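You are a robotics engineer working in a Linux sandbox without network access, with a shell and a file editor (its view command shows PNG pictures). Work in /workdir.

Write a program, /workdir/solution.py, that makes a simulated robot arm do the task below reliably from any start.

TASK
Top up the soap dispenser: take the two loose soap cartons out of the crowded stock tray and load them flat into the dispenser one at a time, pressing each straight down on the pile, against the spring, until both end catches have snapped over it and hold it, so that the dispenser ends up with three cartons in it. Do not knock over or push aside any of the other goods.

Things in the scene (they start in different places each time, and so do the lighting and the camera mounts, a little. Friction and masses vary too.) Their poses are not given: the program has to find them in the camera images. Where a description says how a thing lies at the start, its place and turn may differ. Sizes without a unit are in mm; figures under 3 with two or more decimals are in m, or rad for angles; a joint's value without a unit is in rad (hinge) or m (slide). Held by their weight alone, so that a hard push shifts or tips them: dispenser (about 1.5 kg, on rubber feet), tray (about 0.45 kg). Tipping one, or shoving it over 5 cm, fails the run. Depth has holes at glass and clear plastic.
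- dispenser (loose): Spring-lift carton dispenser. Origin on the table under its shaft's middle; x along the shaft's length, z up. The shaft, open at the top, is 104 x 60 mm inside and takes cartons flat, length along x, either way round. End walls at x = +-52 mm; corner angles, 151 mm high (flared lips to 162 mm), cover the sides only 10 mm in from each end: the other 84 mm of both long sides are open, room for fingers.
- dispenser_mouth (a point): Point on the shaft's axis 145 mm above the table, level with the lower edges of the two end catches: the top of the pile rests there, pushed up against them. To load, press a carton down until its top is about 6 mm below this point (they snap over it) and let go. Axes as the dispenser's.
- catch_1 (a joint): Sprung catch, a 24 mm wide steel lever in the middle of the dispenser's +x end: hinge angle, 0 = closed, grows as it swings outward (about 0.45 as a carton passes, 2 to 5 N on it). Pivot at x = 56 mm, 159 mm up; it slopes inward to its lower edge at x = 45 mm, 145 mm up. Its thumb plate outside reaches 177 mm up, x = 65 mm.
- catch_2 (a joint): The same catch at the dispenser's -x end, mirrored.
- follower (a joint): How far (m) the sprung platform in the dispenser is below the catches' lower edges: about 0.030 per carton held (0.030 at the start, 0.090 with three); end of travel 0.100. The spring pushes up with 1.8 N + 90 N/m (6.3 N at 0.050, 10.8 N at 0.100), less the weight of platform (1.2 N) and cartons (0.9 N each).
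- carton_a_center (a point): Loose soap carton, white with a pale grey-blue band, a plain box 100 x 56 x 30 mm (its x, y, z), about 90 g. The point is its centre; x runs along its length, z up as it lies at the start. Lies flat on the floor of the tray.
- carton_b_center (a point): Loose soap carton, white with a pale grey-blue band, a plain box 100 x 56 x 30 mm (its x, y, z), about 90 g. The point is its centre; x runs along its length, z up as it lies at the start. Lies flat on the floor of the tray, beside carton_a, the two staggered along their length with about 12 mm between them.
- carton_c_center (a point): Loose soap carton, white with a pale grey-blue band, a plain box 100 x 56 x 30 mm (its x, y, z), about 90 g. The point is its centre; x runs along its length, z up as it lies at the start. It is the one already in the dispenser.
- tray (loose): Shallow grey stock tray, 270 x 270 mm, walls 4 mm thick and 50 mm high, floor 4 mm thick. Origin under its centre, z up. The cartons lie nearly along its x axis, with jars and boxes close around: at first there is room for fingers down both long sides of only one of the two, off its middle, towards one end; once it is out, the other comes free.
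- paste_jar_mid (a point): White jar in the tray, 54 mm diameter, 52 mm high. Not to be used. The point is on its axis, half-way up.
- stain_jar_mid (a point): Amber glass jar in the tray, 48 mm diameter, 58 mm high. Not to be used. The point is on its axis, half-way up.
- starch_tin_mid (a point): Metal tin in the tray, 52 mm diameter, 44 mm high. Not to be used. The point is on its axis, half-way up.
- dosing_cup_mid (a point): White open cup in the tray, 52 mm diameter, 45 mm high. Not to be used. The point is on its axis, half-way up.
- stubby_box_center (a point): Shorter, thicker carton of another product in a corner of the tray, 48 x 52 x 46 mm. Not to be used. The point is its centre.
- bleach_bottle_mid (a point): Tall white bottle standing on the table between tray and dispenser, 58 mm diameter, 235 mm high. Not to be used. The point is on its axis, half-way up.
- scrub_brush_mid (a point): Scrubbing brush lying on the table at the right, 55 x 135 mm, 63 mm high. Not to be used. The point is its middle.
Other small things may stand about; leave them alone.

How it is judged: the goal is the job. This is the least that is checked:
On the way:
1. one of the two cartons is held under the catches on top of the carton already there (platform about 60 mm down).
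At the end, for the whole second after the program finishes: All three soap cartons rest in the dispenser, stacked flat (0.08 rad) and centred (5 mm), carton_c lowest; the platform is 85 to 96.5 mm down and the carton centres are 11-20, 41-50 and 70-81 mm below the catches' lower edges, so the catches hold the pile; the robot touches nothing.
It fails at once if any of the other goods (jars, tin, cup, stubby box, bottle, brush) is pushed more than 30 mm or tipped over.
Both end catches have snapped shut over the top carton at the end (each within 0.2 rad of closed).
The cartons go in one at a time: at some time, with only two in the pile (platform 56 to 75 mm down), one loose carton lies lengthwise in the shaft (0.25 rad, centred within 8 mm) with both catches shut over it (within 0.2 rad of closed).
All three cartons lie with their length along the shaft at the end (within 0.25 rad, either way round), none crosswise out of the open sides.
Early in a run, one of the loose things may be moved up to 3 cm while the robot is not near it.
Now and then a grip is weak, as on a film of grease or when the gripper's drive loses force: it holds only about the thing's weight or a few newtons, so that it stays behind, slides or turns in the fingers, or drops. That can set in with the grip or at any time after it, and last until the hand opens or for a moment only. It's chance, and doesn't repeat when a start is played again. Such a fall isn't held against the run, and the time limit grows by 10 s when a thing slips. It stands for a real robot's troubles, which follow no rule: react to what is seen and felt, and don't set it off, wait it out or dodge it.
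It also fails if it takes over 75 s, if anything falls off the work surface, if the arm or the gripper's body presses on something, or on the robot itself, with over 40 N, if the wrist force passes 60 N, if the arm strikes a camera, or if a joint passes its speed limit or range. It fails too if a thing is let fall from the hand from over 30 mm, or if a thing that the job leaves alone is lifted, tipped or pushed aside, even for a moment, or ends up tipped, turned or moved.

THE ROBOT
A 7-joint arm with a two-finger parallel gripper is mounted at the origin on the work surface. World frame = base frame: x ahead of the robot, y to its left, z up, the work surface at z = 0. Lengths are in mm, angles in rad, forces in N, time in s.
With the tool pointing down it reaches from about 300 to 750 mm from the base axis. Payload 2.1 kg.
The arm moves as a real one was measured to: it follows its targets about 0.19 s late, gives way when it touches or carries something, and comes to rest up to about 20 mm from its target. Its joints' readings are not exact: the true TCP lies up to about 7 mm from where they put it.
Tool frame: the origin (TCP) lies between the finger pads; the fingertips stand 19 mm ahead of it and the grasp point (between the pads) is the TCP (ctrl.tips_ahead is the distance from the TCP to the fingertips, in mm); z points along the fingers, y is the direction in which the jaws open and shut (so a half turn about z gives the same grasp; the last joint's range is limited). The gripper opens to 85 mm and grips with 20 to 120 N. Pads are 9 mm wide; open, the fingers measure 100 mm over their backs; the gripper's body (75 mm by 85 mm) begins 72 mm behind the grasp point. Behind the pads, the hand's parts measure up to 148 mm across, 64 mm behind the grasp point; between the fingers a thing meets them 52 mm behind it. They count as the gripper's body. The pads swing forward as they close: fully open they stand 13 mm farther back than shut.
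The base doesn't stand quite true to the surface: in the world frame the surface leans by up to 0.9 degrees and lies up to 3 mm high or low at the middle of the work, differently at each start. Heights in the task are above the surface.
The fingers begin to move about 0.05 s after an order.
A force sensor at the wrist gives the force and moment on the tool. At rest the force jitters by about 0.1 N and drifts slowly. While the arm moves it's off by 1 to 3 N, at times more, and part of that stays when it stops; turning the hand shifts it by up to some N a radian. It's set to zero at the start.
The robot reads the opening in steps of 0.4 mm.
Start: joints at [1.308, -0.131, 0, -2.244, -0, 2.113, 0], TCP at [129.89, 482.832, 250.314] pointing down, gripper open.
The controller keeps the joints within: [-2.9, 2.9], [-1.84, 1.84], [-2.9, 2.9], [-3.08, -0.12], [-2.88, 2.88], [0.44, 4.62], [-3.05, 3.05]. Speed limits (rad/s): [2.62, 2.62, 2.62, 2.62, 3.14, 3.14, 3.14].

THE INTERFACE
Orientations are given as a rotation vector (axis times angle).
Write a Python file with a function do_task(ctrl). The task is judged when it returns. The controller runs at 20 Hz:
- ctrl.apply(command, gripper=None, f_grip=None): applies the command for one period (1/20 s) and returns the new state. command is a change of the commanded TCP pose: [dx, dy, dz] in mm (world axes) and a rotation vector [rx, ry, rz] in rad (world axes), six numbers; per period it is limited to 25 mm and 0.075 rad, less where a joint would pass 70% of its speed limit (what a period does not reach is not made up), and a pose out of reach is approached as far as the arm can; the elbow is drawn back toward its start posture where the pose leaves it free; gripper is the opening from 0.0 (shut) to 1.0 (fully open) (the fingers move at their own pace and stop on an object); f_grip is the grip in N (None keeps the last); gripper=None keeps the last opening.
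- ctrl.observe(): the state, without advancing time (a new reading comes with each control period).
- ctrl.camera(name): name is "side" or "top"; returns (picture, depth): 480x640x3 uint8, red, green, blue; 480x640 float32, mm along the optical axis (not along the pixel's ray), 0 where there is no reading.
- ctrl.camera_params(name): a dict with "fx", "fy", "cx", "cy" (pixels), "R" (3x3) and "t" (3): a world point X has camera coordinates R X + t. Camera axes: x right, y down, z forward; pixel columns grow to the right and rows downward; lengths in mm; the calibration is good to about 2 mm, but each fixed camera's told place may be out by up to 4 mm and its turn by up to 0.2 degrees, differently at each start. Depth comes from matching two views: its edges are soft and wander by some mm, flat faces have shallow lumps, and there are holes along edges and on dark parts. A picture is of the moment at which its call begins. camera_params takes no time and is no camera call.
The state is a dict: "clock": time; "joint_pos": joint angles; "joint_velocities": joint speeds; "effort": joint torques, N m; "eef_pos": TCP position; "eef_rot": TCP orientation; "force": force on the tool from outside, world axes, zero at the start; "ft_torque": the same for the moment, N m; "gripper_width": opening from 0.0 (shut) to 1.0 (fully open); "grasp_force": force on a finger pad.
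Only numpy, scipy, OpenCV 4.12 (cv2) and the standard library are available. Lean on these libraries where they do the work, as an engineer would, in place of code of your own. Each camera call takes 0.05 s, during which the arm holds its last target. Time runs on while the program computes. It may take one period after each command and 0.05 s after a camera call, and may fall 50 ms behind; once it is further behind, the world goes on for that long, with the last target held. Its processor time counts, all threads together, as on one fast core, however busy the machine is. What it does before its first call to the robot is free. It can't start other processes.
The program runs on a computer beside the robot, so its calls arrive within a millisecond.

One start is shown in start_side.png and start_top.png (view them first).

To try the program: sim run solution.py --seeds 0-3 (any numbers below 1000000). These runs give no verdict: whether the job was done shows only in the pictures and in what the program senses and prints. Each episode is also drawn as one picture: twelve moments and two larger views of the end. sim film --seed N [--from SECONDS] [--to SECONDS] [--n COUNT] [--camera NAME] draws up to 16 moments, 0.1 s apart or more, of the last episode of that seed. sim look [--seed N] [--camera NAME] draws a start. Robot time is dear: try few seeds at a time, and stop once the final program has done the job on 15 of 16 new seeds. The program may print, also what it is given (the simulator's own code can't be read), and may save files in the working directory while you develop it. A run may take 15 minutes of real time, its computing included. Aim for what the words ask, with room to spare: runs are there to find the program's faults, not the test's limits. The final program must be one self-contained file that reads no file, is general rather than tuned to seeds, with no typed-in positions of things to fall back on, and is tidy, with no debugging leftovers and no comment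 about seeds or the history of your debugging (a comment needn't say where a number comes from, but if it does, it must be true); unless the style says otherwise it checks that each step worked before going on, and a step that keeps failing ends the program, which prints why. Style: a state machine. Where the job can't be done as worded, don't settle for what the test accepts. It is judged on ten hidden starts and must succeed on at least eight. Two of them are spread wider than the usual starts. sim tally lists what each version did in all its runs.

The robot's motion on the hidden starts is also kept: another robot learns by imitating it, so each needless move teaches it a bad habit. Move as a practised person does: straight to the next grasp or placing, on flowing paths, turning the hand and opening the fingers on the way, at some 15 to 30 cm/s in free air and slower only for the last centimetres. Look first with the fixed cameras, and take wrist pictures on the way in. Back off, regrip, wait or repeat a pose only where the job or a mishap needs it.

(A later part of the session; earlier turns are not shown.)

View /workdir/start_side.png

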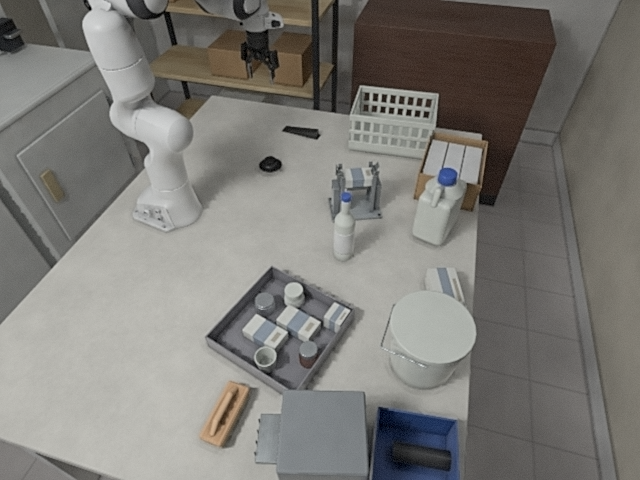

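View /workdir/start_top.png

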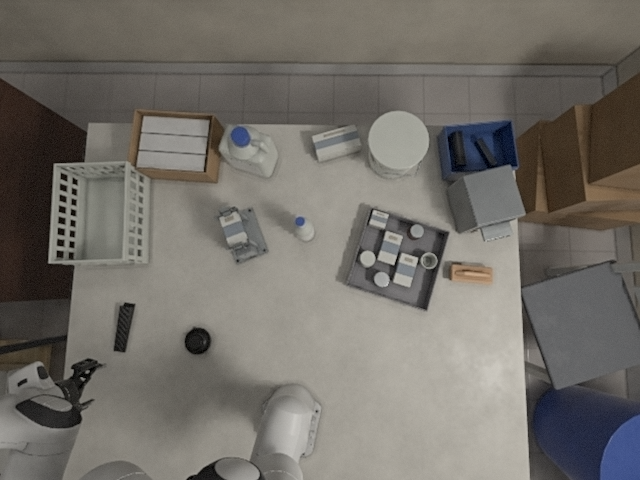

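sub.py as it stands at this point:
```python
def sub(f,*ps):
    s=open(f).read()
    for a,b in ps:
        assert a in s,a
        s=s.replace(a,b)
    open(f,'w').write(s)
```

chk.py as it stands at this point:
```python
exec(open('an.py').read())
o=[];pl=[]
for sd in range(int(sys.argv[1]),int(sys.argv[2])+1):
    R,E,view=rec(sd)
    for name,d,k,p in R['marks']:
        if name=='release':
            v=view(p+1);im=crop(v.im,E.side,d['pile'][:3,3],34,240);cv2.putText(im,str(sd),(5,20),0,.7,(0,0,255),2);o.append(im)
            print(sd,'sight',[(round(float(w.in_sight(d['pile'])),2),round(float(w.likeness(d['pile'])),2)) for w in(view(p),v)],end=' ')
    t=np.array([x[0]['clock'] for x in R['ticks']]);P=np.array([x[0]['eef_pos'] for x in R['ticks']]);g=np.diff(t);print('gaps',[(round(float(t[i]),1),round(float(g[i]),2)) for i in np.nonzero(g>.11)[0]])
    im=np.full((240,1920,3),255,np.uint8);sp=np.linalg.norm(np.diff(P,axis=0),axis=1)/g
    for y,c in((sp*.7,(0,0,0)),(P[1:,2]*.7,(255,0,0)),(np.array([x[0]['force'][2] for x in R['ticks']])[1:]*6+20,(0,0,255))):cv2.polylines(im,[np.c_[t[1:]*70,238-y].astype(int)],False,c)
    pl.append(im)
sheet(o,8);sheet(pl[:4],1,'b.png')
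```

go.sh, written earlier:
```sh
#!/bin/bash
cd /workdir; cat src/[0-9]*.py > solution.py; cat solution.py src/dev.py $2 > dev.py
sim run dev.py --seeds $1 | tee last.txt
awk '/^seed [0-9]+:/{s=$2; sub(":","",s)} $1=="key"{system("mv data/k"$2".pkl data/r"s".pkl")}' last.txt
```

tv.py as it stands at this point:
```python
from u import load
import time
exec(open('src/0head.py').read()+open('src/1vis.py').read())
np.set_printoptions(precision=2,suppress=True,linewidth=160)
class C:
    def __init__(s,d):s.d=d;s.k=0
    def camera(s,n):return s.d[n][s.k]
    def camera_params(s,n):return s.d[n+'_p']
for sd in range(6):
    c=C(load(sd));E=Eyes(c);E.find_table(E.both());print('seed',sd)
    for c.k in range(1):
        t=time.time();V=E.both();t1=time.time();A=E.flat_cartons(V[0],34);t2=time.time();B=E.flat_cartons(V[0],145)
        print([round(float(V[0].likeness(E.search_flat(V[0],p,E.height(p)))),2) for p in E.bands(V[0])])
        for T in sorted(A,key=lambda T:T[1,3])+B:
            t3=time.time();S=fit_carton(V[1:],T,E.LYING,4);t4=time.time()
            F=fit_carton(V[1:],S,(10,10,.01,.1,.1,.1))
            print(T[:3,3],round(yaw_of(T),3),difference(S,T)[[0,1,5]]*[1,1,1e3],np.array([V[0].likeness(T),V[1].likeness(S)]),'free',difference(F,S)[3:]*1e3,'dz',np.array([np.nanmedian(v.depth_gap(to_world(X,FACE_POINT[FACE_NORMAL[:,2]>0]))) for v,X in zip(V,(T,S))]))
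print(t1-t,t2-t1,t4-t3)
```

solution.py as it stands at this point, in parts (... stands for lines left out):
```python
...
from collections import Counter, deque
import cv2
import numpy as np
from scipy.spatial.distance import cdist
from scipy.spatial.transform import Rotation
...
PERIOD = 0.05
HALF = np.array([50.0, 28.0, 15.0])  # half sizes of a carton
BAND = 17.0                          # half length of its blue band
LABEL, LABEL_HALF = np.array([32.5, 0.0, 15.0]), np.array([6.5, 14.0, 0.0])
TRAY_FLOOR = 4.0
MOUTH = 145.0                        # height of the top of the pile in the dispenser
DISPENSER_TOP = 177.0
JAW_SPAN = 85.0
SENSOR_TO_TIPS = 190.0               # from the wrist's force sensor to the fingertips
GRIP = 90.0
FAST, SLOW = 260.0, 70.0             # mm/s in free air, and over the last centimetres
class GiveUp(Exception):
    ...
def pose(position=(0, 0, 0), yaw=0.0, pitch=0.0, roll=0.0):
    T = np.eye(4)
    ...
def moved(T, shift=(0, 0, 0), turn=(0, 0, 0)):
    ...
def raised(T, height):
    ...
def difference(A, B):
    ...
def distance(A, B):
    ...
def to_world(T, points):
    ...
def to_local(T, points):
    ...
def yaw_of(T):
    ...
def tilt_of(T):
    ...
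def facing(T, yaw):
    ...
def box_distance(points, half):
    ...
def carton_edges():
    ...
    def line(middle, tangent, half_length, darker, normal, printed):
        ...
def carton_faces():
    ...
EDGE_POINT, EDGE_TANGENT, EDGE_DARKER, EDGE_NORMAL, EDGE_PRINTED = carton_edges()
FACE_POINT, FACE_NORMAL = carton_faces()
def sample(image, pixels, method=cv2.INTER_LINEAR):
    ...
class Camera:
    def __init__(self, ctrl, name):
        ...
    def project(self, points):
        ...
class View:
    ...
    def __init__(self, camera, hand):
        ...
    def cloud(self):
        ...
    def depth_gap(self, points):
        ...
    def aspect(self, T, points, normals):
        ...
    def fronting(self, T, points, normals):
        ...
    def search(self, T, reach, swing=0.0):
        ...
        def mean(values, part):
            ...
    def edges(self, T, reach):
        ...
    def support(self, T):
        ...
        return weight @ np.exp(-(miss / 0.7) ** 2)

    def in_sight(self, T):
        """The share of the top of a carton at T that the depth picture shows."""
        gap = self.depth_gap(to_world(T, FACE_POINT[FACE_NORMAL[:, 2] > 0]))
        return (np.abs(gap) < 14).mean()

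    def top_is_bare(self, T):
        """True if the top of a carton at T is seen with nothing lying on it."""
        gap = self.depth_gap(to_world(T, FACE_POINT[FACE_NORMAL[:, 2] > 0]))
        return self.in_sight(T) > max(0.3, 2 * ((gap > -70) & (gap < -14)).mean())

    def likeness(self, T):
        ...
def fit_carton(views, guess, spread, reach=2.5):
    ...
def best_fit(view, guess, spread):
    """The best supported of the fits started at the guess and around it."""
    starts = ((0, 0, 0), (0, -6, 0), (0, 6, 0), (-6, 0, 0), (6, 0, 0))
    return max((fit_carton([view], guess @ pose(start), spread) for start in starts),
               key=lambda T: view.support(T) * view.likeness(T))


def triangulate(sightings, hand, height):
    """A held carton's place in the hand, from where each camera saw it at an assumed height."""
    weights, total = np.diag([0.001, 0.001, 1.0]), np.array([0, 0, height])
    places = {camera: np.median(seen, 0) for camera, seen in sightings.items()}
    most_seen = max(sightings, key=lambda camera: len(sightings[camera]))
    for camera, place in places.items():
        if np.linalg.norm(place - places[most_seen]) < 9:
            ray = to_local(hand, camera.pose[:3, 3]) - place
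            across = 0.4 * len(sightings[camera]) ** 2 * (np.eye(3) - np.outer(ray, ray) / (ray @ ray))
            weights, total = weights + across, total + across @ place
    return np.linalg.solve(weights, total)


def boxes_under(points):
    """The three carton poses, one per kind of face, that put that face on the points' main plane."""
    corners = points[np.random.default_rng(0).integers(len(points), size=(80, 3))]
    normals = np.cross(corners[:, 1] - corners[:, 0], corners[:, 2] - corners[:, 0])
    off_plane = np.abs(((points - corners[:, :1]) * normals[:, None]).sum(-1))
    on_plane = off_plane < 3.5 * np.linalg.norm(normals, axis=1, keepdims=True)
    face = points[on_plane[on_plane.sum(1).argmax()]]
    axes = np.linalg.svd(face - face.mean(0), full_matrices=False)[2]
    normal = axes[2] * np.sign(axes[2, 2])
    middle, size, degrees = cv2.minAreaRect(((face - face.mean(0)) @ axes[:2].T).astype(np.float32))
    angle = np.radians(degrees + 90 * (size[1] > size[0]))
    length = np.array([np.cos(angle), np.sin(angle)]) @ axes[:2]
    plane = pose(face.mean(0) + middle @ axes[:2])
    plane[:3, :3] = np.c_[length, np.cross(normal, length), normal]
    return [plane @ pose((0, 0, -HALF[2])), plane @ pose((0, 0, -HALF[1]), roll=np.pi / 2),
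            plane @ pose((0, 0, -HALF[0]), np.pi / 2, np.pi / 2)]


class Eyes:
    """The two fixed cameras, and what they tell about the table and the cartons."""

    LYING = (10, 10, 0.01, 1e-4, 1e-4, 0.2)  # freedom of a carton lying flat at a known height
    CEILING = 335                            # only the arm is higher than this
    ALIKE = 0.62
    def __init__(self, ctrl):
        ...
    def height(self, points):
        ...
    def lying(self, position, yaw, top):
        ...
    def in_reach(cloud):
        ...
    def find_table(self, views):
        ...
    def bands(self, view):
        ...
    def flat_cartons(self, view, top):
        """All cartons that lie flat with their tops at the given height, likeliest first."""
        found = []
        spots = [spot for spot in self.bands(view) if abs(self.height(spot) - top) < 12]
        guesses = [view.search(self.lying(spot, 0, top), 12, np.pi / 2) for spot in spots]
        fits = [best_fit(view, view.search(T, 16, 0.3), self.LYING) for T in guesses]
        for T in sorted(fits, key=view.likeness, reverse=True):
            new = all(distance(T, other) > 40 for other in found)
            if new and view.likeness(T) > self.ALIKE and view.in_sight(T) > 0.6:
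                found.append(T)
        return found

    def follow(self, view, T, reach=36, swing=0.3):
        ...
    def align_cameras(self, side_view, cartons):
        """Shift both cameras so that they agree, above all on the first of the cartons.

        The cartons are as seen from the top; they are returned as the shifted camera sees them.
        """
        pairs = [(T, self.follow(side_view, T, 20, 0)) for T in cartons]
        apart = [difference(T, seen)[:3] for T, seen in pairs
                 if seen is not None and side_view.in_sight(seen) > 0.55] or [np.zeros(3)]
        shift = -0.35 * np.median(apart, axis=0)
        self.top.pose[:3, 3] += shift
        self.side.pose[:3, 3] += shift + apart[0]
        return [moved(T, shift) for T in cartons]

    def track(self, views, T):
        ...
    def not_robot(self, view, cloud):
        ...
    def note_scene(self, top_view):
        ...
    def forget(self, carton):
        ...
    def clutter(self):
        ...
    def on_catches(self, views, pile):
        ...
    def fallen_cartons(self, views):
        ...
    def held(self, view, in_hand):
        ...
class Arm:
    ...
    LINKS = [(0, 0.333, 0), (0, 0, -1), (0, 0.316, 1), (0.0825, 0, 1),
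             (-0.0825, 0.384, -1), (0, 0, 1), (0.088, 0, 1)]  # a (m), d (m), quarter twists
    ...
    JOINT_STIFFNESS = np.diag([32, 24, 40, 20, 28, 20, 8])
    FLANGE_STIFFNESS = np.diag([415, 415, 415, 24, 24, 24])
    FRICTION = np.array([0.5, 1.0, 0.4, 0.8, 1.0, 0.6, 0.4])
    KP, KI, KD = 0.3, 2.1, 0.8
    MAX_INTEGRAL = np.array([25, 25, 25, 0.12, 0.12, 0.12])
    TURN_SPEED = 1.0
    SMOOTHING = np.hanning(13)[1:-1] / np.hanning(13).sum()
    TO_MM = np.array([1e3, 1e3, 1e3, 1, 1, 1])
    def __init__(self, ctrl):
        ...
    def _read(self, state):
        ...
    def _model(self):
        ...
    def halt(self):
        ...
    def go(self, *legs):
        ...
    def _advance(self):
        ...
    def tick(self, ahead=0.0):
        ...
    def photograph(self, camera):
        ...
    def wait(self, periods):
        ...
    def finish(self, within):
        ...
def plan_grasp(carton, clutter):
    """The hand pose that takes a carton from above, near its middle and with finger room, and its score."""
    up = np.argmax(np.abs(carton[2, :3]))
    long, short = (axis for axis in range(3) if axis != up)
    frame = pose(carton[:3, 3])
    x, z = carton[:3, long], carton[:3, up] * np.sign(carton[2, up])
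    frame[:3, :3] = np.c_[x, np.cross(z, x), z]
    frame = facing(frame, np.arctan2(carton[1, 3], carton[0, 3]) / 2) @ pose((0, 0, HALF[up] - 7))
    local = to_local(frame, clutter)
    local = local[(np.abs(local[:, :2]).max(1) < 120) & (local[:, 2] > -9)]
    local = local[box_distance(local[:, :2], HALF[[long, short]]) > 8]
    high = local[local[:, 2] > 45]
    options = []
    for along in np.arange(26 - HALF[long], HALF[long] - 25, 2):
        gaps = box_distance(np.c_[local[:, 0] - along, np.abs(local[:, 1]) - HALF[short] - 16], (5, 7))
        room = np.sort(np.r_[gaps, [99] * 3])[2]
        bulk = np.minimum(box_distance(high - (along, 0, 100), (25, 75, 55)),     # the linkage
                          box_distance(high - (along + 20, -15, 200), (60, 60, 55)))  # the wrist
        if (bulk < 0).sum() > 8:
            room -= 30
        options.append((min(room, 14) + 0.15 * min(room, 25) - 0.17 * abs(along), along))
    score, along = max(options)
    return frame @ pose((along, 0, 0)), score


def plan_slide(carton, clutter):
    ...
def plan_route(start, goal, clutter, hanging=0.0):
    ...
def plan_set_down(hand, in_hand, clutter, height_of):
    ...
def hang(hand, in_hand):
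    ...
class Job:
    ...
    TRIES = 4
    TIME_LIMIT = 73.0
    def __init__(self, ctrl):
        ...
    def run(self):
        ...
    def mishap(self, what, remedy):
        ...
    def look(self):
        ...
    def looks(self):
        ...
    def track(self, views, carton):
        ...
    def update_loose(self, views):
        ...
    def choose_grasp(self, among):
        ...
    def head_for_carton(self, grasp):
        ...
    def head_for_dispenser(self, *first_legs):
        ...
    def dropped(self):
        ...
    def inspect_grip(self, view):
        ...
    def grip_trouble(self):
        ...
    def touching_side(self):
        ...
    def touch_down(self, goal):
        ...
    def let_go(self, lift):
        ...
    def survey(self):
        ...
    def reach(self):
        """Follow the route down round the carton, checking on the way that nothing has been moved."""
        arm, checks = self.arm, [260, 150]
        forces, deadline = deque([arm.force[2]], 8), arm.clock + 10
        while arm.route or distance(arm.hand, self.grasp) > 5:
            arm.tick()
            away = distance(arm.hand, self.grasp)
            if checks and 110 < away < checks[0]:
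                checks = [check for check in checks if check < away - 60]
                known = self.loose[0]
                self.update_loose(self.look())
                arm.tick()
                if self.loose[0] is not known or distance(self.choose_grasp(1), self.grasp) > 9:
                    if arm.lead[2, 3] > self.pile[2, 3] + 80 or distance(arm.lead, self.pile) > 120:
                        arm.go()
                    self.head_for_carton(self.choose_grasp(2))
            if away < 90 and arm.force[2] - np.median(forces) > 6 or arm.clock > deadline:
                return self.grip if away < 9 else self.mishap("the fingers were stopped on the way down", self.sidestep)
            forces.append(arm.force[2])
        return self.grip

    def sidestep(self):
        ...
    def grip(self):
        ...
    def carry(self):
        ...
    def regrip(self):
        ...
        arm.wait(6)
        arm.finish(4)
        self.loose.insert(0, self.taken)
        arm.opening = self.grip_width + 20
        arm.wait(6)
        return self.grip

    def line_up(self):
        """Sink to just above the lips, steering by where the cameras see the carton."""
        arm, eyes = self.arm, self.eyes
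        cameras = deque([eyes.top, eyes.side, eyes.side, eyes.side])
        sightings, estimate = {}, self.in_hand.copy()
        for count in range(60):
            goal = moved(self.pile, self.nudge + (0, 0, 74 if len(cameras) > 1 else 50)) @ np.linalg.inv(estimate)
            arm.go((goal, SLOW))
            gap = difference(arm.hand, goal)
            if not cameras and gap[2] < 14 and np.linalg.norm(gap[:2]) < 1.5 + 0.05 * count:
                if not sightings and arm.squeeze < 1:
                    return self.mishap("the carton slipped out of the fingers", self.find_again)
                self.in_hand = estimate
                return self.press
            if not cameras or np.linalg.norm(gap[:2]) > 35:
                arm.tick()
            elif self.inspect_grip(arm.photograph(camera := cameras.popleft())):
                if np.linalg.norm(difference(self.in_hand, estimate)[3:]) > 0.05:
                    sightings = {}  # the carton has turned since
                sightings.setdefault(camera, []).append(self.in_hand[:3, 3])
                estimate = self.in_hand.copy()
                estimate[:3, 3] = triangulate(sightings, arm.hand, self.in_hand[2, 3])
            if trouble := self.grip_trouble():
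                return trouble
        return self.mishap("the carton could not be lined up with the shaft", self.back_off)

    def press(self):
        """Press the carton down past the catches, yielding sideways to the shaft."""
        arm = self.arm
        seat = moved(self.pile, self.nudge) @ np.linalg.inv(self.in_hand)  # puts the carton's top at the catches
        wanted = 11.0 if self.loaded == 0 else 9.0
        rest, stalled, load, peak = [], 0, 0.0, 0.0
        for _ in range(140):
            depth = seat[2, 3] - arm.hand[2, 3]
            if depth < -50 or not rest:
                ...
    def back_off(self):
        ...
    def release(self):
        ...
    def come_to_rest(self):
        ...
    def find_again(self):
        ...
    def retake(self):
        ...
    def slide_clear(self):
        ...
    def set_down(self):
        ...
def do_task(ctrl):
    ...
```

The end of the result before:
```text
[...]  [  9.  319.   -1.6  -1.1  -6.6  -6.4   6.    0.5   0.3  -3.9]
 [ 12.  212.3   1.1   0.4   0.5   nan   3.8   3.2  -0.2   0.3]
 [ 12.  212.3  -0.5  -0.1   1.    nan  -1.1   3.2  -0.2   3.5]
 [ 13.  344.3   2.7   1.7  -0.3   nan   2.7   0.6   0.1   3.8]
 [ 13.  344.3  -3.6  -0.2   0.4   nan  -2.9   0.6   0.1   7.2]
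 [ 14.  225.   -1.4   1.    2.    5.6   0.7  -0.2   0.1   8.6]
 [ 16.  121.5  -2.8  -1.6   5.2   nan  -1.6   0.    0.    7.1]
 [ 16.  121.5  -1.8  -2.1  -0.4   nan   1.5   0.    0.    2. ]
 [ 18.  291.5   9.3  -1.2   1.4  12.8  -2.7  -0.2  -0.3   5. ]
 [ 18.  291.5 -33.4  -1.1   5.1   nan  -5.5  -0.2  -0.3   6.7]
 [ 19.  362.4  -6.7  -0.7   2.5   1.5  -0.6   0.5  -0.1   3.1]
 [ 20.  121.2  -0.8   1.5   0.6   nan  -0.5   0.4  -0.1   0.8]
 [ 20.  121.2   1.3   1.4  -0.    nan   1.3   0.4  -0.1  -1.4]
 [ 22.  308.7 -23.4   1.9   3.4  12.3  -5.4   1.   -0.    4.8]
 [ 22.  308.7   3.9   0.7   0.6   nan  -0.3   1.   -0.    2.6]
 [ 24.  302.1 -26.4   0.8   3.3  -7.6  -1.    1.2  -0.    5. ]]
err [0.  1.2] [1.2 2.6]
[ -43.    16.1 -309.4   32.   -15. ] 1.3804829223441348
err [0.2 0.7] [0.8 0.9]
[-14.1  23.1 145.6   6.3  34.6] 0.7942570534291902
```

```bash
cd /workdir; python3 - <<'E'
from sub import sub
s=open('src/1vis.py').read();a=s.index("def triangulate");b=s.index("def boxes_under");open('src/1vis.py','w').write(s[:a]+s[b:])
sub('src/1vis.py',("    def top_is_bare",'''    def depth_error(self, T):
        """How far behind a carton at T the depth picture puts it."""
        gap = self.depth_gap(to_world(T, FACE_POINT[self.fronting(T, FACE_POINT, FACE_NORMAL)]))
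        gap = gap[np.abs(gap) < 14]
        return np.median(gap) if len(gap) > 10 else 0.0

    def top_is_bare'''),
('''        return [moved(T, shift) for T in cartons]
''','''        cartons = [moved(T, shift) for T in cartons]
        self.side.depth_scale *= 1 - 0.7 * side_view.depth_error(cartons[0]) / distance(cartons[0], self.side.pose)
        return cartons
'''),("view.in_sight(T) > 0.6:","view.in_sight(T) > 0.55:"),("ALIKE = 0.62","ALIKE = 0.58                             # least likeness of a carton"))
s=open('src/4job.py').read();i=s.index("    def line_up");j=s.index("    def press")
s=s[:i]+'''    def line_up(self):
        """Sink to just above the lips, steering by where the side camera sees the carton."""
        arm, eyes = self.arm, self.eyes
        cameras, places, estimate = deque([eyes.side] * 3), [], self.in_hand.copy()
        for count in range(60):
            goal = moved(self.pile, self.nudge + (0, 0, 74 if len(cameras) > 1 else 50)) @ np.linalg.inv(estimate)
            arm.go((goal, SLOW))
            gap = difference(arm.hand, goal)
            if not cameras and gap[2] < 14 and np.linalg.norm(gap[:2]) < 1.5 + 0.05 * count:
                if not places and arm.squeeze < 1:
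                    return self.mishap("the carton slipped out of the fingers", self.find_again)
                self.in_hand = estimate
                return self.press
            if cameras and np.linalg.norm(gap[:2]) < 25:
                view = arm.photograph(cameras.popleft())
                if self.inspect_grip(view):
                    if np.linalg.norm(difference(self.in_hand, estimate)[3:]) > 0.05:
                        places = []  # the carton has turned since the earlier pictures
                    places.append(view.place_in_hand(self.in_hand))
                    estimate = self.in_hand.copy()
                    estimate[:3, 3] = np.median(places, 0)
                elif not cameras and not places and view.camera is eyes.side:
                    cameras.append(eyes.top)
            else:
                arm.tick()
            if trouble := self.grip_trouble():
                return trouble
        return self.mishap("the carton could not be lined up with the shaft", self.back_off)

'''+s[j:]
s=s.replace('''                    if arm.lead[2, 3] > self.pile[2, 3] + 80 or distance(arm.lead, self.pile) > 120:
                        arm.go()
''','''                    arm.go()
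''')
open('src/4job.py','w').write(s)
sub('src/1vis.py',("    def top_is_bare",'''    def place_in_hand(self, in_hand):
        """A held carton's fitted place, moved along the line of sight most of the way to its measured depth."""
        sight = in_hand[:3, 3] - to_local(self.hand, self.camera.pose[:3, 3])
        return in_hand[:3, 3] + 0.65 * self.depth_error(self.hand @ in_hand) * sight / np.linalg.norm(sight)

    def top_is_bare'''))
sub('src/3plan.py',("    local = local[box_distance(local[:, :2], HALF[[long, short]]) > 8]\n","    skirt = np.where(local[:, 2] < -2, 13, 8)  # depth smears the carton's own edge\n    local = local[box_distance(local[:, :2], HALF[[long, short]]) > skirt]\n"))
E
cat src/[0-9]*.py > solution.py; awk 'length>120{print FILENAME": "FNR}' solution.py; sed -n '/^class Job/,$p' solution.py; ./go.sh 100-107 | grep -v -e key -e printed -e drawn -e '^    grip' | sed 's/^ *s .*PRESS/  PRESS/'; python3 chk.py 100 107
```

View /workdir/a.png

View /workdir/b.png

```text
class Job:
    """The state machine: each state is a method that returns the next one, or None when done."""

    TRIES = 4
    TIME_LIMIT = 73.0

    def __init__(self, ctrl):
        self.eyes = Eyes(ctrl)
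        self.arm = Arm(ctrl)
        self.pile = None     # pose of the top carton in the dispenser
        self.tray = None     # roughly the middle of the tray
        self.loose = []      # poses of the cartons still to be taken, the chosen one first
        self.grasp = None    # hand pose for taking the chosen carton
        self.taken = None    # where the held carton lay
        self.in_hand = None  # pose of the held carton in the hand's frame
        self.grip_width = 0.0
        self.aim = np.zeros(3)    # sideways disagreement of cameras and arm at the grasp
        self.nudge = np.zeros(3)  # shift for the next try after bumping into something
        self.loaded = 0
        self.troubles = Counter()

    def run(self):
        state = self.survey
        try:
            while state:
                if self.arm.clock > self.TIME_LIMIT:
                    raise GiveUp("out of time")
                state = state()
            print("Done: both cartons are under the catches.")
        except GiveUp as reason:
            print(f"Stopped with {self.loaded} of 2 cartons loaded: {reason}.")

    def mishap(self, what, remedy):
        """Count a failed step and return the state that deals with it."""
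        print(f"{self.arm.clock:.1f} s: {what}")
        self.troubles[what] += 1
        if self.troubles[what] >= self.TRIES:
            raise GiveUp(f"{what}, {self.TRIES} times")
        return remedy

    # ---- helpers

    def look(self):
        """Pictures from the top and the side camera, taken on the move."""
        return self.arm.photograph(self.eyes.top), self.arm.photograph(self.eyes.side)

    def looks(self):
        """Pictures from here and then, for as long as they are wanted, with the arm drawn out of the way."""
        yield self.look()
        arm = self.arm
        bearing = np.arctan2(arm.hand[1, 3], arm.hand[0, 3])
        side = np.copysign(1, bearing + 0.3)
        for lookout in (bearing + 0.35 * side, 1.2 * side):
            goal = pose((340 * np.cos(lookout), 340 * np.sin(lookout), 260), lookout / 2)
            arm.go(*plan_route(arm.lead, goal, self.eyes.clutter()))
            arm.finish(25)
            yield self.look()

    def track(self, views, carton):
        self.arm.tick()  # one search per period keeps the arm moving
        return self.eyes.track(views, carton)

    def update_loose(self, views):
        """Bring the loose cartons and the scene up to date."""
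        for i, known in enumerate(self.loose):
            self.loose[i] = self.track(views, known)
            if self.loose[i] is not known:
                self.eyes.forget(known)
        self.arm.tick()
        self.eyes.note_scene(views[0])

    def choose_grasp(self, among):
        """Of the first so many loose cartons, put the one with the most finger room first; returns its grasp."""
        clutter, plans = self.eyes.clutter(), []
        if self.eyes.height(self.loose[0][:3, 3]) > 25:
            among = 1  # a fallen carton that lies on other things comes first
        for carton in self.loose[:among]:
            others = [to_world(other, EDGE_POINT) for other in self.loose if other is not carton]
            plans.append(plan_grasp(carton, np.vstack([clutter, *others])))
        best = np.argmax([score for _, score in plans])
        self.loose.insert(0, self.loose.pop(best))
        return moved(plans[best][0], self.aim + self.nudge)

    def head_for_carton(self, grasp):
        """Extend the route down to the grasp, and open the fingers for it."""
        arm, self.grasp = self.arm, grasp
        self.grip_width = 2 * np.abs(grasp[:3, 1] @ self.loose[0][:3, :3]) @ HALF
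        arm.opening = min(self.grip_width + 29, JAW_SPAN)
        start = arm.route[-1][0] if arm.route else arm.lead
        above = to_local(grasp, start[:3, 3])
        hover = grasp @ pose((0, 0, np.clip(above[2], 55, 85) if np.hypot(*above[:2]) < 50 else 85))
        arm.go(*arm.route, *plan_route(start, hover, self.eyes.clutter()),
               (grasp @ pose((0, 0, 35)), 150), (grasp, SLOW))

    def head_for_dispenser(self, *first_legs):
        arm = self.arm
        hover = raised(self.pile, 82) @ np.linalg.inv(self.in_hand)
        start = first_legs[-1][0] if first_legs else arm.lead
        arm.go(*first_legs, *plan_route(start, hover, self.eyes.clutter(), hang(start, self.in_hand)))

    def dropped(self):
        return self.arm.width < self.grip_width - 12

    def inspect_grip(self, view):
        """Update where the carton lies in the hand; True if the view showed it."""
        seen = self.eyes.held(view, self.in_hand)
        if seen is not None:
            self.in_hand = seen
        return seen is not None

    def grip_trouble(self):
        """The state that deals with a carton that has slipped, if it has."""
        if self.dropped():
            return self.mishap("the carton slipped out of the fingers", self.find_again)
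        if tilt_of(self.in_hand) > 0.3:
            return self.mishap("the carton is askew in the fingers", self.set_down)
        return None

    def touching_side(self):
        """Unit vector across the fingers, toward the side on which something pushes up."""
        arm = self.arm
        moment = arm.moment + np.cross(arm.hand[:3, 2] * SENSOR_TO_TIPS / 1e3, arm.force)
        return np.sign(moment @ arm.hand[:3, 0]) * arm.hand[:3, 1]

    def touch_down(self, goal):
        """Sink toward goal, and a little beyond, until something bears the hand."""
        arm, rest = self.arm, self.arm.force[2]
        arm.go((raised(goal, -12), 35))
        for _ in range(35):
            if arm.force[2] - rest < 3.5:
                arm.tick()
        arm.halt()

    def let_go(self, lift):
        arm = self.arm
        arm.halt()
        arm.tick()
        arm.opening = min(self.grip_width + 29, JAW_SPAN)
        arm.tick()
        arm.go((raised(arm.lead, lift), 200))

    # ---- states

    def survey(self):
        """Find the table, the dispenser and the two loose cartons."""
        eyes, views = self.eyes, self.look()
        eyes.find_table(views)
        piles = eyes.flat_cartons(views[0], MOUTH)
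        loose = eyes.flat_cartons(views[0], TRAY_FLOOR + 2 * HALF[2])
        if not piles or len(loose) < 2:
            return self.mishap("could not find the dispenser and both cartons", self.survey)
        pile, *self.loose = eyes.align_cameras(views[1], piles[:1] + loose[:2])
        self.tray = pose(np.mean(self.loose, 0)[:3, 3])
        self.pile = facing(pile, np.arctan2(pile[1, 3], pile[0, 3]) / 2)
        eyes.note_scene(views[0])
        self.head_for_carton(self.choose_grasp(2))
        return self.reach

    def reach(self):
        """Follow the route down round the carton, checking on the way that nothing has been moved."""
        arm, checks = self.arm, [260, 150]
        forces, deadline = deque([arm.force[2]], 8), arm.clock + 10
        while arm.route or distance(arm.hand, self.grasp) > 5:
            arm.tick()
            away = distance(arm.hand, self.grasp)
            if checks and 110 < away < checks[0]:
                checks = [check for check in checks if check < away - 60]
                known = self.loose[0]
                self.update_loose(self.look())
                arm.tick()
                if self.loose[0] is not known or distance(self.choose_grasp(1), self.grasp) > 9:
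                    arm.go()
                    self.head_for_carton(self.choose_grasp(2))
            if away < 90 and arm.force[2] - np.median(forces) > 6 or arm.clock > deadline:
                return self.grip if away < 9 else self.mishap("the fingers were stopped on the way down", self.sidestep)
            forces.append(arm.force[2])
        return self.grip

    def sidestep(self):
        """Rise off what a finger has landed on, and try again shifted toward that finger."""
        arm = self.arm
        self.nudge = self.nudge + 6 * self.touching_side()
        self.let_go(60)
        arm.finish(20)
        self.update_loose(self.look())
        self.head_for_carton(self.choose_grasp(2))
        return self.reach

    def grip(self):
        """Close the fingers and check that they hold the carton."""
        arm = self.arm
        arm.go()
        arm.opening = 0
        for _ in range(14):
            width = arm.width
            arm.tick()
            if arm.squeeze > 0.5 * GRIP and abs(arm.width - width) < 1:
                break
        carton = self.taken = self.loose.pop(0)
        self.nudge = np.zeros(3)
        self.eyes.forget(carton)
        if abs(arm.width - self.grip_width + 3) > 7:
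            self.let_go(70)
            arm.finish(30)
            return self.mishap("the fingers did not close on the carton", self.find_again)
        # The pads centre and square the carton; its other coordinates stay as they were seen.
        self.in_hand = np.linalg.inv(self.grasp) @ carton
        if abs(self.in_hand[2, 2]) > 0.9:
            self.in_hand = np.eye(4)
        self.in_hand[:3, 3] = to_local(arm.hand, carton[:3, 3]) * (1, 0, 1)
        return self.carry

    def carry(self):
        """Lift the carton out and bring it over the dispenser, watching the grip and the dispenser."""
        arm, eyes, start = self.arm, self.eyes, self.arm.hand
        self.head_for_dispenser((raised(arm.lead, 75 if eyes.height(start[:3, 3]) < MOUTH else 40), 200))
        lifted = checked = False
        while arm.route:
            arm.tick()
            if arm.squeeze < 0.3 * GRIP and distance(arm.hand, start) < 8:
                return self.mishap("the grip went weak", self.regrip)
            if not lifted and distance(arm.hand, start) > 35:
                lifted = True
                if self.inspect_grip(arm.photograph(eyes.side)):  # off centre only as far as eye and hand disagree
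                    self.aim = -0.7 * np.clip(self.in_hand[1, 3], -8, 8) * start[:3, 1]
            elif lifted and not checked and distance(arm.hand, self.pile) < 240:
                checked, views = True, self.look()
                self.inspect_grip(views[1])
                known, self.pile = self.pile, self.track(views, self.pile)
                arm.tick()
                eyes.note_scene(views[0])
                if self.pile is not known:
                    self.head_for_dispenser()
            if trouble := self.grip_trouble():
                return trouble
        return self.line_up

    def regrip(self):
        """Leave the carton where it lay and close the fingers on it afresh."""
        arm = self.arm
        arm.halt()
        arm.go((self.grasp, SLOW))
        arm.wait(6)
        arm.finish(4)
        self.loose.insert(0, self.taken)
        arm.opening = self.grip_width + 20
        arm.wait(6)
        return self.grip

    def line_up(self):
        """Sink to just above the lips, steering by where the side camera sees the carton."""
        arm, eyes = self.arm, self.eyes
        cameras, places, estimate = deque([eyes.side] * 3), [], self.in_hand.copy()
        for count in range(60):
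            goal = moved(self.pile, self.nudge + (0, 0, 74 if len(cameras) > 1 else 50)) @ np.linalg.inv(estimate)
            arm.go((goal, SLOW))
            gap = difference(arm.hand, goal)
            if not cameras and gap[2] < 14 and np.linalg.norm(gap[:2]) < 1.5 + 0.05 * count:
                if not places and arm.squeeze < 1:
                    return self.mishap("the carton slipped out of the fingers", self.find_again)
                self.in_hand = estimate
                return self.press
            if cameras and np.linalg.norm(gap[:2]) < 25:
                view = arm.photograph(cameras.popleft())
                if self.inspect_grip(view):
                    if np.linalg.norm(difference(self.in_hand, estimate)[3:]) > 0.05:
                        places = []  # the carton has turned since the earlier pictures
                    places.append(view.place_in_hand(self.in_hand))
                    estimate = self.in_hand.copy()
                    estimate[:3, 3] = np.median(places, 0)
                elif not cameras and not places and view.camera is eyes.side:
                    cameras.append(eyes.top)
            else:
                arm.tick()
            if trouble := self.grip_trouble():
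                return trouble
        return self.mishap("the carton could not be lined up with the shaft", self.back_off)

    def press(self):
        """Press the carton down past the catches, yielding sideways to the shaft."""
        arm = self.arm
        seat = moved(self.pile, self.nudge) @ np.linalg.inv(self.in_hand)  # puts the carton's top at the catches
        wanted = 11.0 if self.loaded == 0 else 9.0
        rest, stalled, load, peak = [], 0, 0.0, 0.0
        for _ in range(140):
            depth = seat[2, 3] - arm.hand[2, 3]
            if depth < -50 or not rest:
                rest.append(np.r_[arm.force, arm.moment])
            force, moment = np.split(np.r_[arm.force, arm.moment] - np.median(rest, 0), 2)
            peak = max(peak, force[2])
            at_end_stop = self.loaded == 1 and depth > 2 and force[2] > 16 and stalled > 1
            if self.dropped() or depth > -12 and peak < 3.5:  # by here the spring must have pushed back
                self.let_go(70)
                arm.finish(30)
                return self.mishap("the carton slipped out of the fingers", self.find_again)
            if depth > wanted or at_end_stop:
                return self.release
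            if force[2] > 37 or stalled > 40:
                break

            if arm.push is not None or force[2] > 2.5:
                load += 0.6 * (force[2] - load)
                arm.push = np.clip(0.95 * min(load, force[2] + 2), 0, 28 if depth < 0 else 16)
                twist = moment[2] - np.cross(arm.hand[:3, :3] @ self.in_hand[:3, 3] / 1e3, force)[2]
                carton = moved(seat @ self.in_hand, 0.15 * np.clip(force, -4, 4) * (1, 1, 0), (0, 0, 0.004 * twist))
                if distance(carton, self.pile) < 12:
                    seat = carton @ np.linalg.inv(self.in_hand)
            ahead = min(18, 0.5 * (wanted - depth) + 5 + 0.5 * stalled)  # the lead sets the speed
            arm.go((raised(seat, -depth - ahead), 150))
            arm.tick()
            stalled = stalled + 1 if seat[2, 3] - arm.hand[2, 3] - depth < 0.25 else max(stalled - 3, 0)
        return self.mishap("the carton jammed in the dispenser's mouth", self.back_off)

    def back_off(self):
        """Lift the held carton clear of the lips for another try, away from the side that bore it."""
        arm = self.arm
        self.nudge = self.nudge - 3 * self.touching_side()
        arm.halt()
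        arm.go((raised(arm.hand, self.pile[2, 3] + 74 - (arm.hand @ self.in_hand)[2, 3]), 100))
        arm.finish(8)
        return self.line_up

    def release(self):
        """Let go and leave, checking on the way that the catches hold the pile."""
        arm, start = self.arm, self.arm.hand
        self.nudge = np.zeros(3)
        self.let_go(90)
        if self.loose:
            self.head_for_carton(self.choose_grasp(1))
        for _ in range(40):
            if distance(arm.hand, start) < 75:
                arm.tick()
        for views in self.looks():
            if any(view.top_is_bare(self.pile) for view in views):
                self.loaded += 1
                return self.reach if self.loose else self.come_to_rest
            if (carton := self.eyes.on_catches(views, self.pile)) is not None:
                self.loose.insert(0, carton)
                return self.mishap("the catches did not take the carton", self.retake)
        raise GiveUp("the top of the pile is not to be seen under the catches")

    def come_to_rest(self):
        self.arm.finish(3)

    def find_again(self):
        """Find a carton that has left the fingers."""
        arm, eyes = self.arm, self.eyes
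        arm.opening = JAW_SPAN
        arm.go((raised(arm.lead, max(110 - arm.lead[2, 3], 0)), 200))
        arm.wait(10)  # the carton comes to rest
        for views in self.looks():
            self.loose = [eyes.track(views, T) for T in self.loose]
            flat = [eyes.lying(T[:3, 3], yaw_of(T), 2 * HALF[2] + TRAY_FLOOR * (distance(T, self.tray) < 150))
                    for T in eyes.flat_cartons(views[0], 2 * HALF[2] + TRAY_FLOOR / 2)]
            for carton in (*flat, eyes.on_catches(views, self.pile), *eyes.fallen_cartons(views)):
                if carton is not None and all(distance(carton, other) > 25 for other in (self.pile, *self.loose)):
                    eyes.note_scene(views[0])
                    self.loose.insert(0, carton)
                    hemmed_in = any(carton is T for T in flat) and plan_grasp(carton, eyes.clutter())[1] < 3
                    return self.slide_clear if hemmed_in else self.retake
        raise GiveUp("the lost carton is nowhere to be seen")

    def retake(self):
        """Head for the carton that has just been found again."""
        self.arm.go()
        self.head_for_carton(self.choose_grasp(1))
        return self.reach

    def slide_clear(self):
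        """Draw a carton that has fallen into a tight spot out of it, with the shut fingertips on its top."""
        arm, carton, clutter = self.arm, self.loose[0], self.eyes.clutter()
        shift = plan_slide(carton, clutter)
        if shift is None:
            return self.retake
        # Touching ahead of the middle makes the carton trail straight behind the fingers.
        ahead = np.clip(shift @ carton[:3, :3], (-30, -10, 0), (30, 10, 0))
        touch = facing(carton @ pose(ahead + (0, 0, HALF[2] + arm.ctrl.tips_ahead)), yaw_of(arm.hand))
        arm.opening = 0
        arm.go(*plan_route(arm.lead, raised(touch, 60), clutter), (raised(touch, 15), SLOW))
        arm.finish(10)
        self.touch_down(touch)
        arm.push = 7.0
        arm.wait(4)
        arm.go((moved(arm.lead, shift * (1 + 12 / np.linalg.norm(shift))), SLOW))
        arm.finish(14)
        arm.halt()
        arm.go((raised(arm.lead, 70), 200))
        arm.finish(30)
        self.eyes.forget(self.loose.pop(0))
        return self.mishap("the carton had to be slid clear", self.find_again)

    def set_down(self):
        """Lay a carton that is askew in the fingers on the table, to take it afresh."""
        arm, clutter = self.arm, self.eyes.clutter()
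        place = plan_set_down(arm.hand, self.in_hand, clutter, self.eyes.height)
        hanging = max(hang(arm.lead, self.in_hand), hang(place, self.in_hand))
        start = raised(arm.lead, max(85 + hanging - arm.lead[2, 3], 0))
        arm.go((start, 200), *plan_route(start, raised(place, 70), clutter, hanging), (raised(place, 20), 120))
        while arm.route:
            arm.tick()
            if self.dropped():
                return self.grip_trouble()
        arm.finish(15)
        self.touch_down(place)
        self.let_go(0)
        arm.go((arm.lead @ pose((0, 0, 70)), 120), (pose(raised(arm.lead, 150)[:3, 3], yaw_of(arm.lead)), 200))
        arm.finish(30)
        return self.find_again


def do_task(ctrl):
    Job(ctrl).run()
seed 100: ran (23.76 s, 0.66 s of it while the program computed)
  peaks (forces smoothed over 0.04 s; joint_speed as a share of its limit): {'wrist_N': 10.88, 'joint_speed': 0.28}
  PRESS 2.3s end [ -0.84   0.68 -11.67] [ 1. -3. -4.] peak [2. 2. 8.] last [0.1 0.3 5.9]
  PRESS 2.2s end [ 0.56  0.56 -9.26] [-2. -1.  3.] peak [2. 2. 9.] last [ 0.2 -0.1  7.2]
    Done: both cartons are under the catches.
    survey 0.0, reach 0.2, grip 3.5, carry 3.8, line_up 6.9, press 8.2, release 10.6, reach 11.7, grip 14.6, carry 15.0, line_up 17.6, press 18.7, release 20.8
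seed 101: ran (24.62 s, 0.72 s of it while the program computed)
  peaks (forces smoothed over 0.04 s; joint_speed as a share of its limit): {'wrist_N': 12.4, 'joint_speed': 0.29}
  PRESS 2.2s end [ -0.18   1.13 -11.59] [-1. -4. -3.] peak [ 2.  2. 10.] last [0.5 0.  6.6]
  PRESS 2.1s end [-0.21 -0.02 -9.4 ] [-0. -4. -0.] peak [ 3.  2. 10.] last [-0.1  1.   7.4]
    Done: both cartons are under the catches.
    survey 0.0, reach 0.2, grip 5.3, carry 5.6, line_up 8.1, press 9.2, release 11.3, reach 12.5, grip 15.4, carry 15.7, line_up 18.5, press 19.6, release 21.7
seed 102: ran (23.22 s, 0.57 s of it while the program computed)
  peaks (forces smoothed over 0.04 s; joint_speed as a share of its limit): {'wrist_N': 12.03, 'joint_speed': 0.18}
  PRESS 2.2s end [  1.01   1.11 -11.71] [ 3. -1.  0.] peak [2. 1. 9.] last [-0.   0.3  5.6]
  PRESS 2.2s end [ 0.66  0.54 -9.26] [ 3. -1.  0.] peak [ 2.  1. 10.] last [-0.7 -0.6  7.2]
    Done: both cartons are under the catches.
    survey 0.0, reach 0.2, grip 3.2, carry 3.6, line_up 6.2, press 7.3, release 9.5, reach 10.7, grip 13.7, carry 14.1, line_up 16.8, press 17.9, release 20.1
seed 103: ran (23.52 s, 0.62 s of it while the program computed)
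  peaks (forces smoothed over 0.04 s; joint_speed as a share of its limit): {'wrist_N': 11.87, 'joint_speed': 0.24}
  PRESS 2.2s end [  1.28  -0.91 -12.11] [-1. -2.  4.] peak [2. 1. 7.] last [-0.2  0.2  5.5]
  PRESS 2.1s end [ 1.04 -0.6  -9.86] [-0. -2.  2.] peak [ 2.  1. 10.] last [0.2 0.1 7.3]
    Done: both cartons are under the catches.
    survey 0.0, reach 0.2, grip 5.0, carry 5.4, line_up 7.5, press 8.5, release 10.7, reach 11.9, grip 14.6, carry 14.9, line_up 17.4, press 18.5, release 20.6
seed 104: ran (23.08 s, 0.58 s of it while the program computed)
  peaks (forces smoothed over 0.04 s; joint_speed as a share of its limit): {'wrist_N': 12.96, 'joint_speed': 0.29}
  PRESS 2.1s end [  1.27   1.18 -11.23] [-3.  2.  3.] peak [1. 1. 8.] last [-0.5  0.3  5.7]
    13.8 s: the grip went weak
  PRESS 2.2s end [ 1.37  1.14 -9.66] [-1. -1.  4.] peak [ 2.  1. 16.] last [-1.7  0.9 16.1]
    Done: both cartons are under the catches.
    survey 0.0, reach 0.2, grip 3.5, carry 3.9, line_up 6.3, press 7.5, release 9.6, reach 10.8, grip 13.3, carry 13.6, regrip 13.8, grip 14.4, carry 14.7, line_up 16.9, press 18.0, release 20.2
seed 105: ran (22.58 s, 0.58 s of it while the program computed)
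  peaks (forces smoothed over 0.04 s; joint_speed as a share of its limit): {'wrist_N': 16.96, 'joint_speed': 0.22}
  PRESS 2.2s end [  1.31   1.57 -11.21] [ -1.  -1. -36.] peak [ 3.  1. 17.] last [ 0.6 -1.1  6.6]
  PRESS 2.2s end [ 0.57 -0.27 -9.35] [ 1. -5. -0.] peak [ 2.  1. 11.] last [ 1.3 -0.9  7.6]
    Done: both cartons are under the catches.
    survey 0.0, reach 0.2, grip 3.5, carry 3.9, line_up 6.4, press 7.6, release 9.8, reach 10.9, grip 13.4, carry 13.8, line_up 15.9, press 17.1, release 19.3
seed 106: ran (23.94 s, 0.69 s of it while the program computed)
  peaks (forces smoothed over 0.04 s; joint_speed as a share of its limit): {'wrist_N': 9.81, 'joint_speed': 0.27}
  PRESS 2.1s end [  0.04   0.55 -11.13] [-1. -4.  0.] peak [3. 2. 7.] last [ 0.6 -0.6  6. ]
  PRESS 2.2s end [-0.09  0.52 -9.57] [-1. -5.  0.] peak [2. 2. 9.] last [ 1.1 -1.2  7.1]
    Done: both cartons are under the catches.
    survey 0.0, reach 0.2, grip 4.8, carry 5.2, line_up 7.4, press 8.5, release 10.7, reach 11.8, grip 14.5, carry 14.9, line_up 17.3, press 18.4, release 20.7
seed 107: ran (20.82 s, 0.57 s of it while the program computed)
  peaks (forces smoothed over 0.04 s; joint_speed as a share of its limit): {'wrist_N': 11.73, 'joint_speed': 0.36}
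  PRESS 2.1s end [  0.33   0.42 -11.68] [ 1. -1.  3.] peak [2. 1. 7.] last [0.1 1.1 5.6]
  PRESS 2.2s end [-0.03 -0.19 -9.03] [ 1. -3.  0.] peak [ 3.  1. 10.] last [0.6 0.3 7.1]
    Done: both cartons are under the catches.
    survey 0.0, reach 0.2, grip 3.6, carry 4.0, line_up 5.9, press 7.1, release 9.2, reach 10.4, grip 12.4, carry 12.8, line_up 14.5, press 15.6, release 17.8
8 run
100 sight [(0.0, 0.0), (0.9, 0.9)] 100 sight [(0.0, 0.0), (0.9, 0.93)] gaps [(0.1, 0.28)]
101 sight [(0.67, 0.94), (0.63, 0.87)] 101 sight [(0.58, 0.95), (0.73, 0.93)] gaps [(0.1, 0.33)]
102 sight [(0.0, 0.0), (0.9, 0.93)] 102 sight [(0.0, 0.0), (0.83, 0.91)] gaps [(0.1, 0.29)]
103 sight [(0.57, 0.94), (0.7, 0.93)] 103 sight [(0.48, 0.83), (0.73, 0.92)] gaps [(0.1, 0.28)]
104 sight [(0.0, 0.0), (0.85, 0.92)] 104 sight [(0.0, 0.0), (0.83, 0.93)] gaps [(0.1, 0.27)]
105 sight [(0.0, 0.0), (0.8, 0.95)] 105 sight [(0.0, 0.0), (0.75, 0.93)] gaps [(0.1, 0.3)]
106 sight [(0.55, 0.98), (0.55, 0.85)] 106 sight [(0.53, 0.84), (0.63, 0.86)] gaps [(0.1, 0.33)]
107 sight [(0.0, 0.0), (0.82, 0.92)] 107 sight [(0.0, 0.0), (0.78, 0.91)] gaps [(0.1, 0.28)]
```

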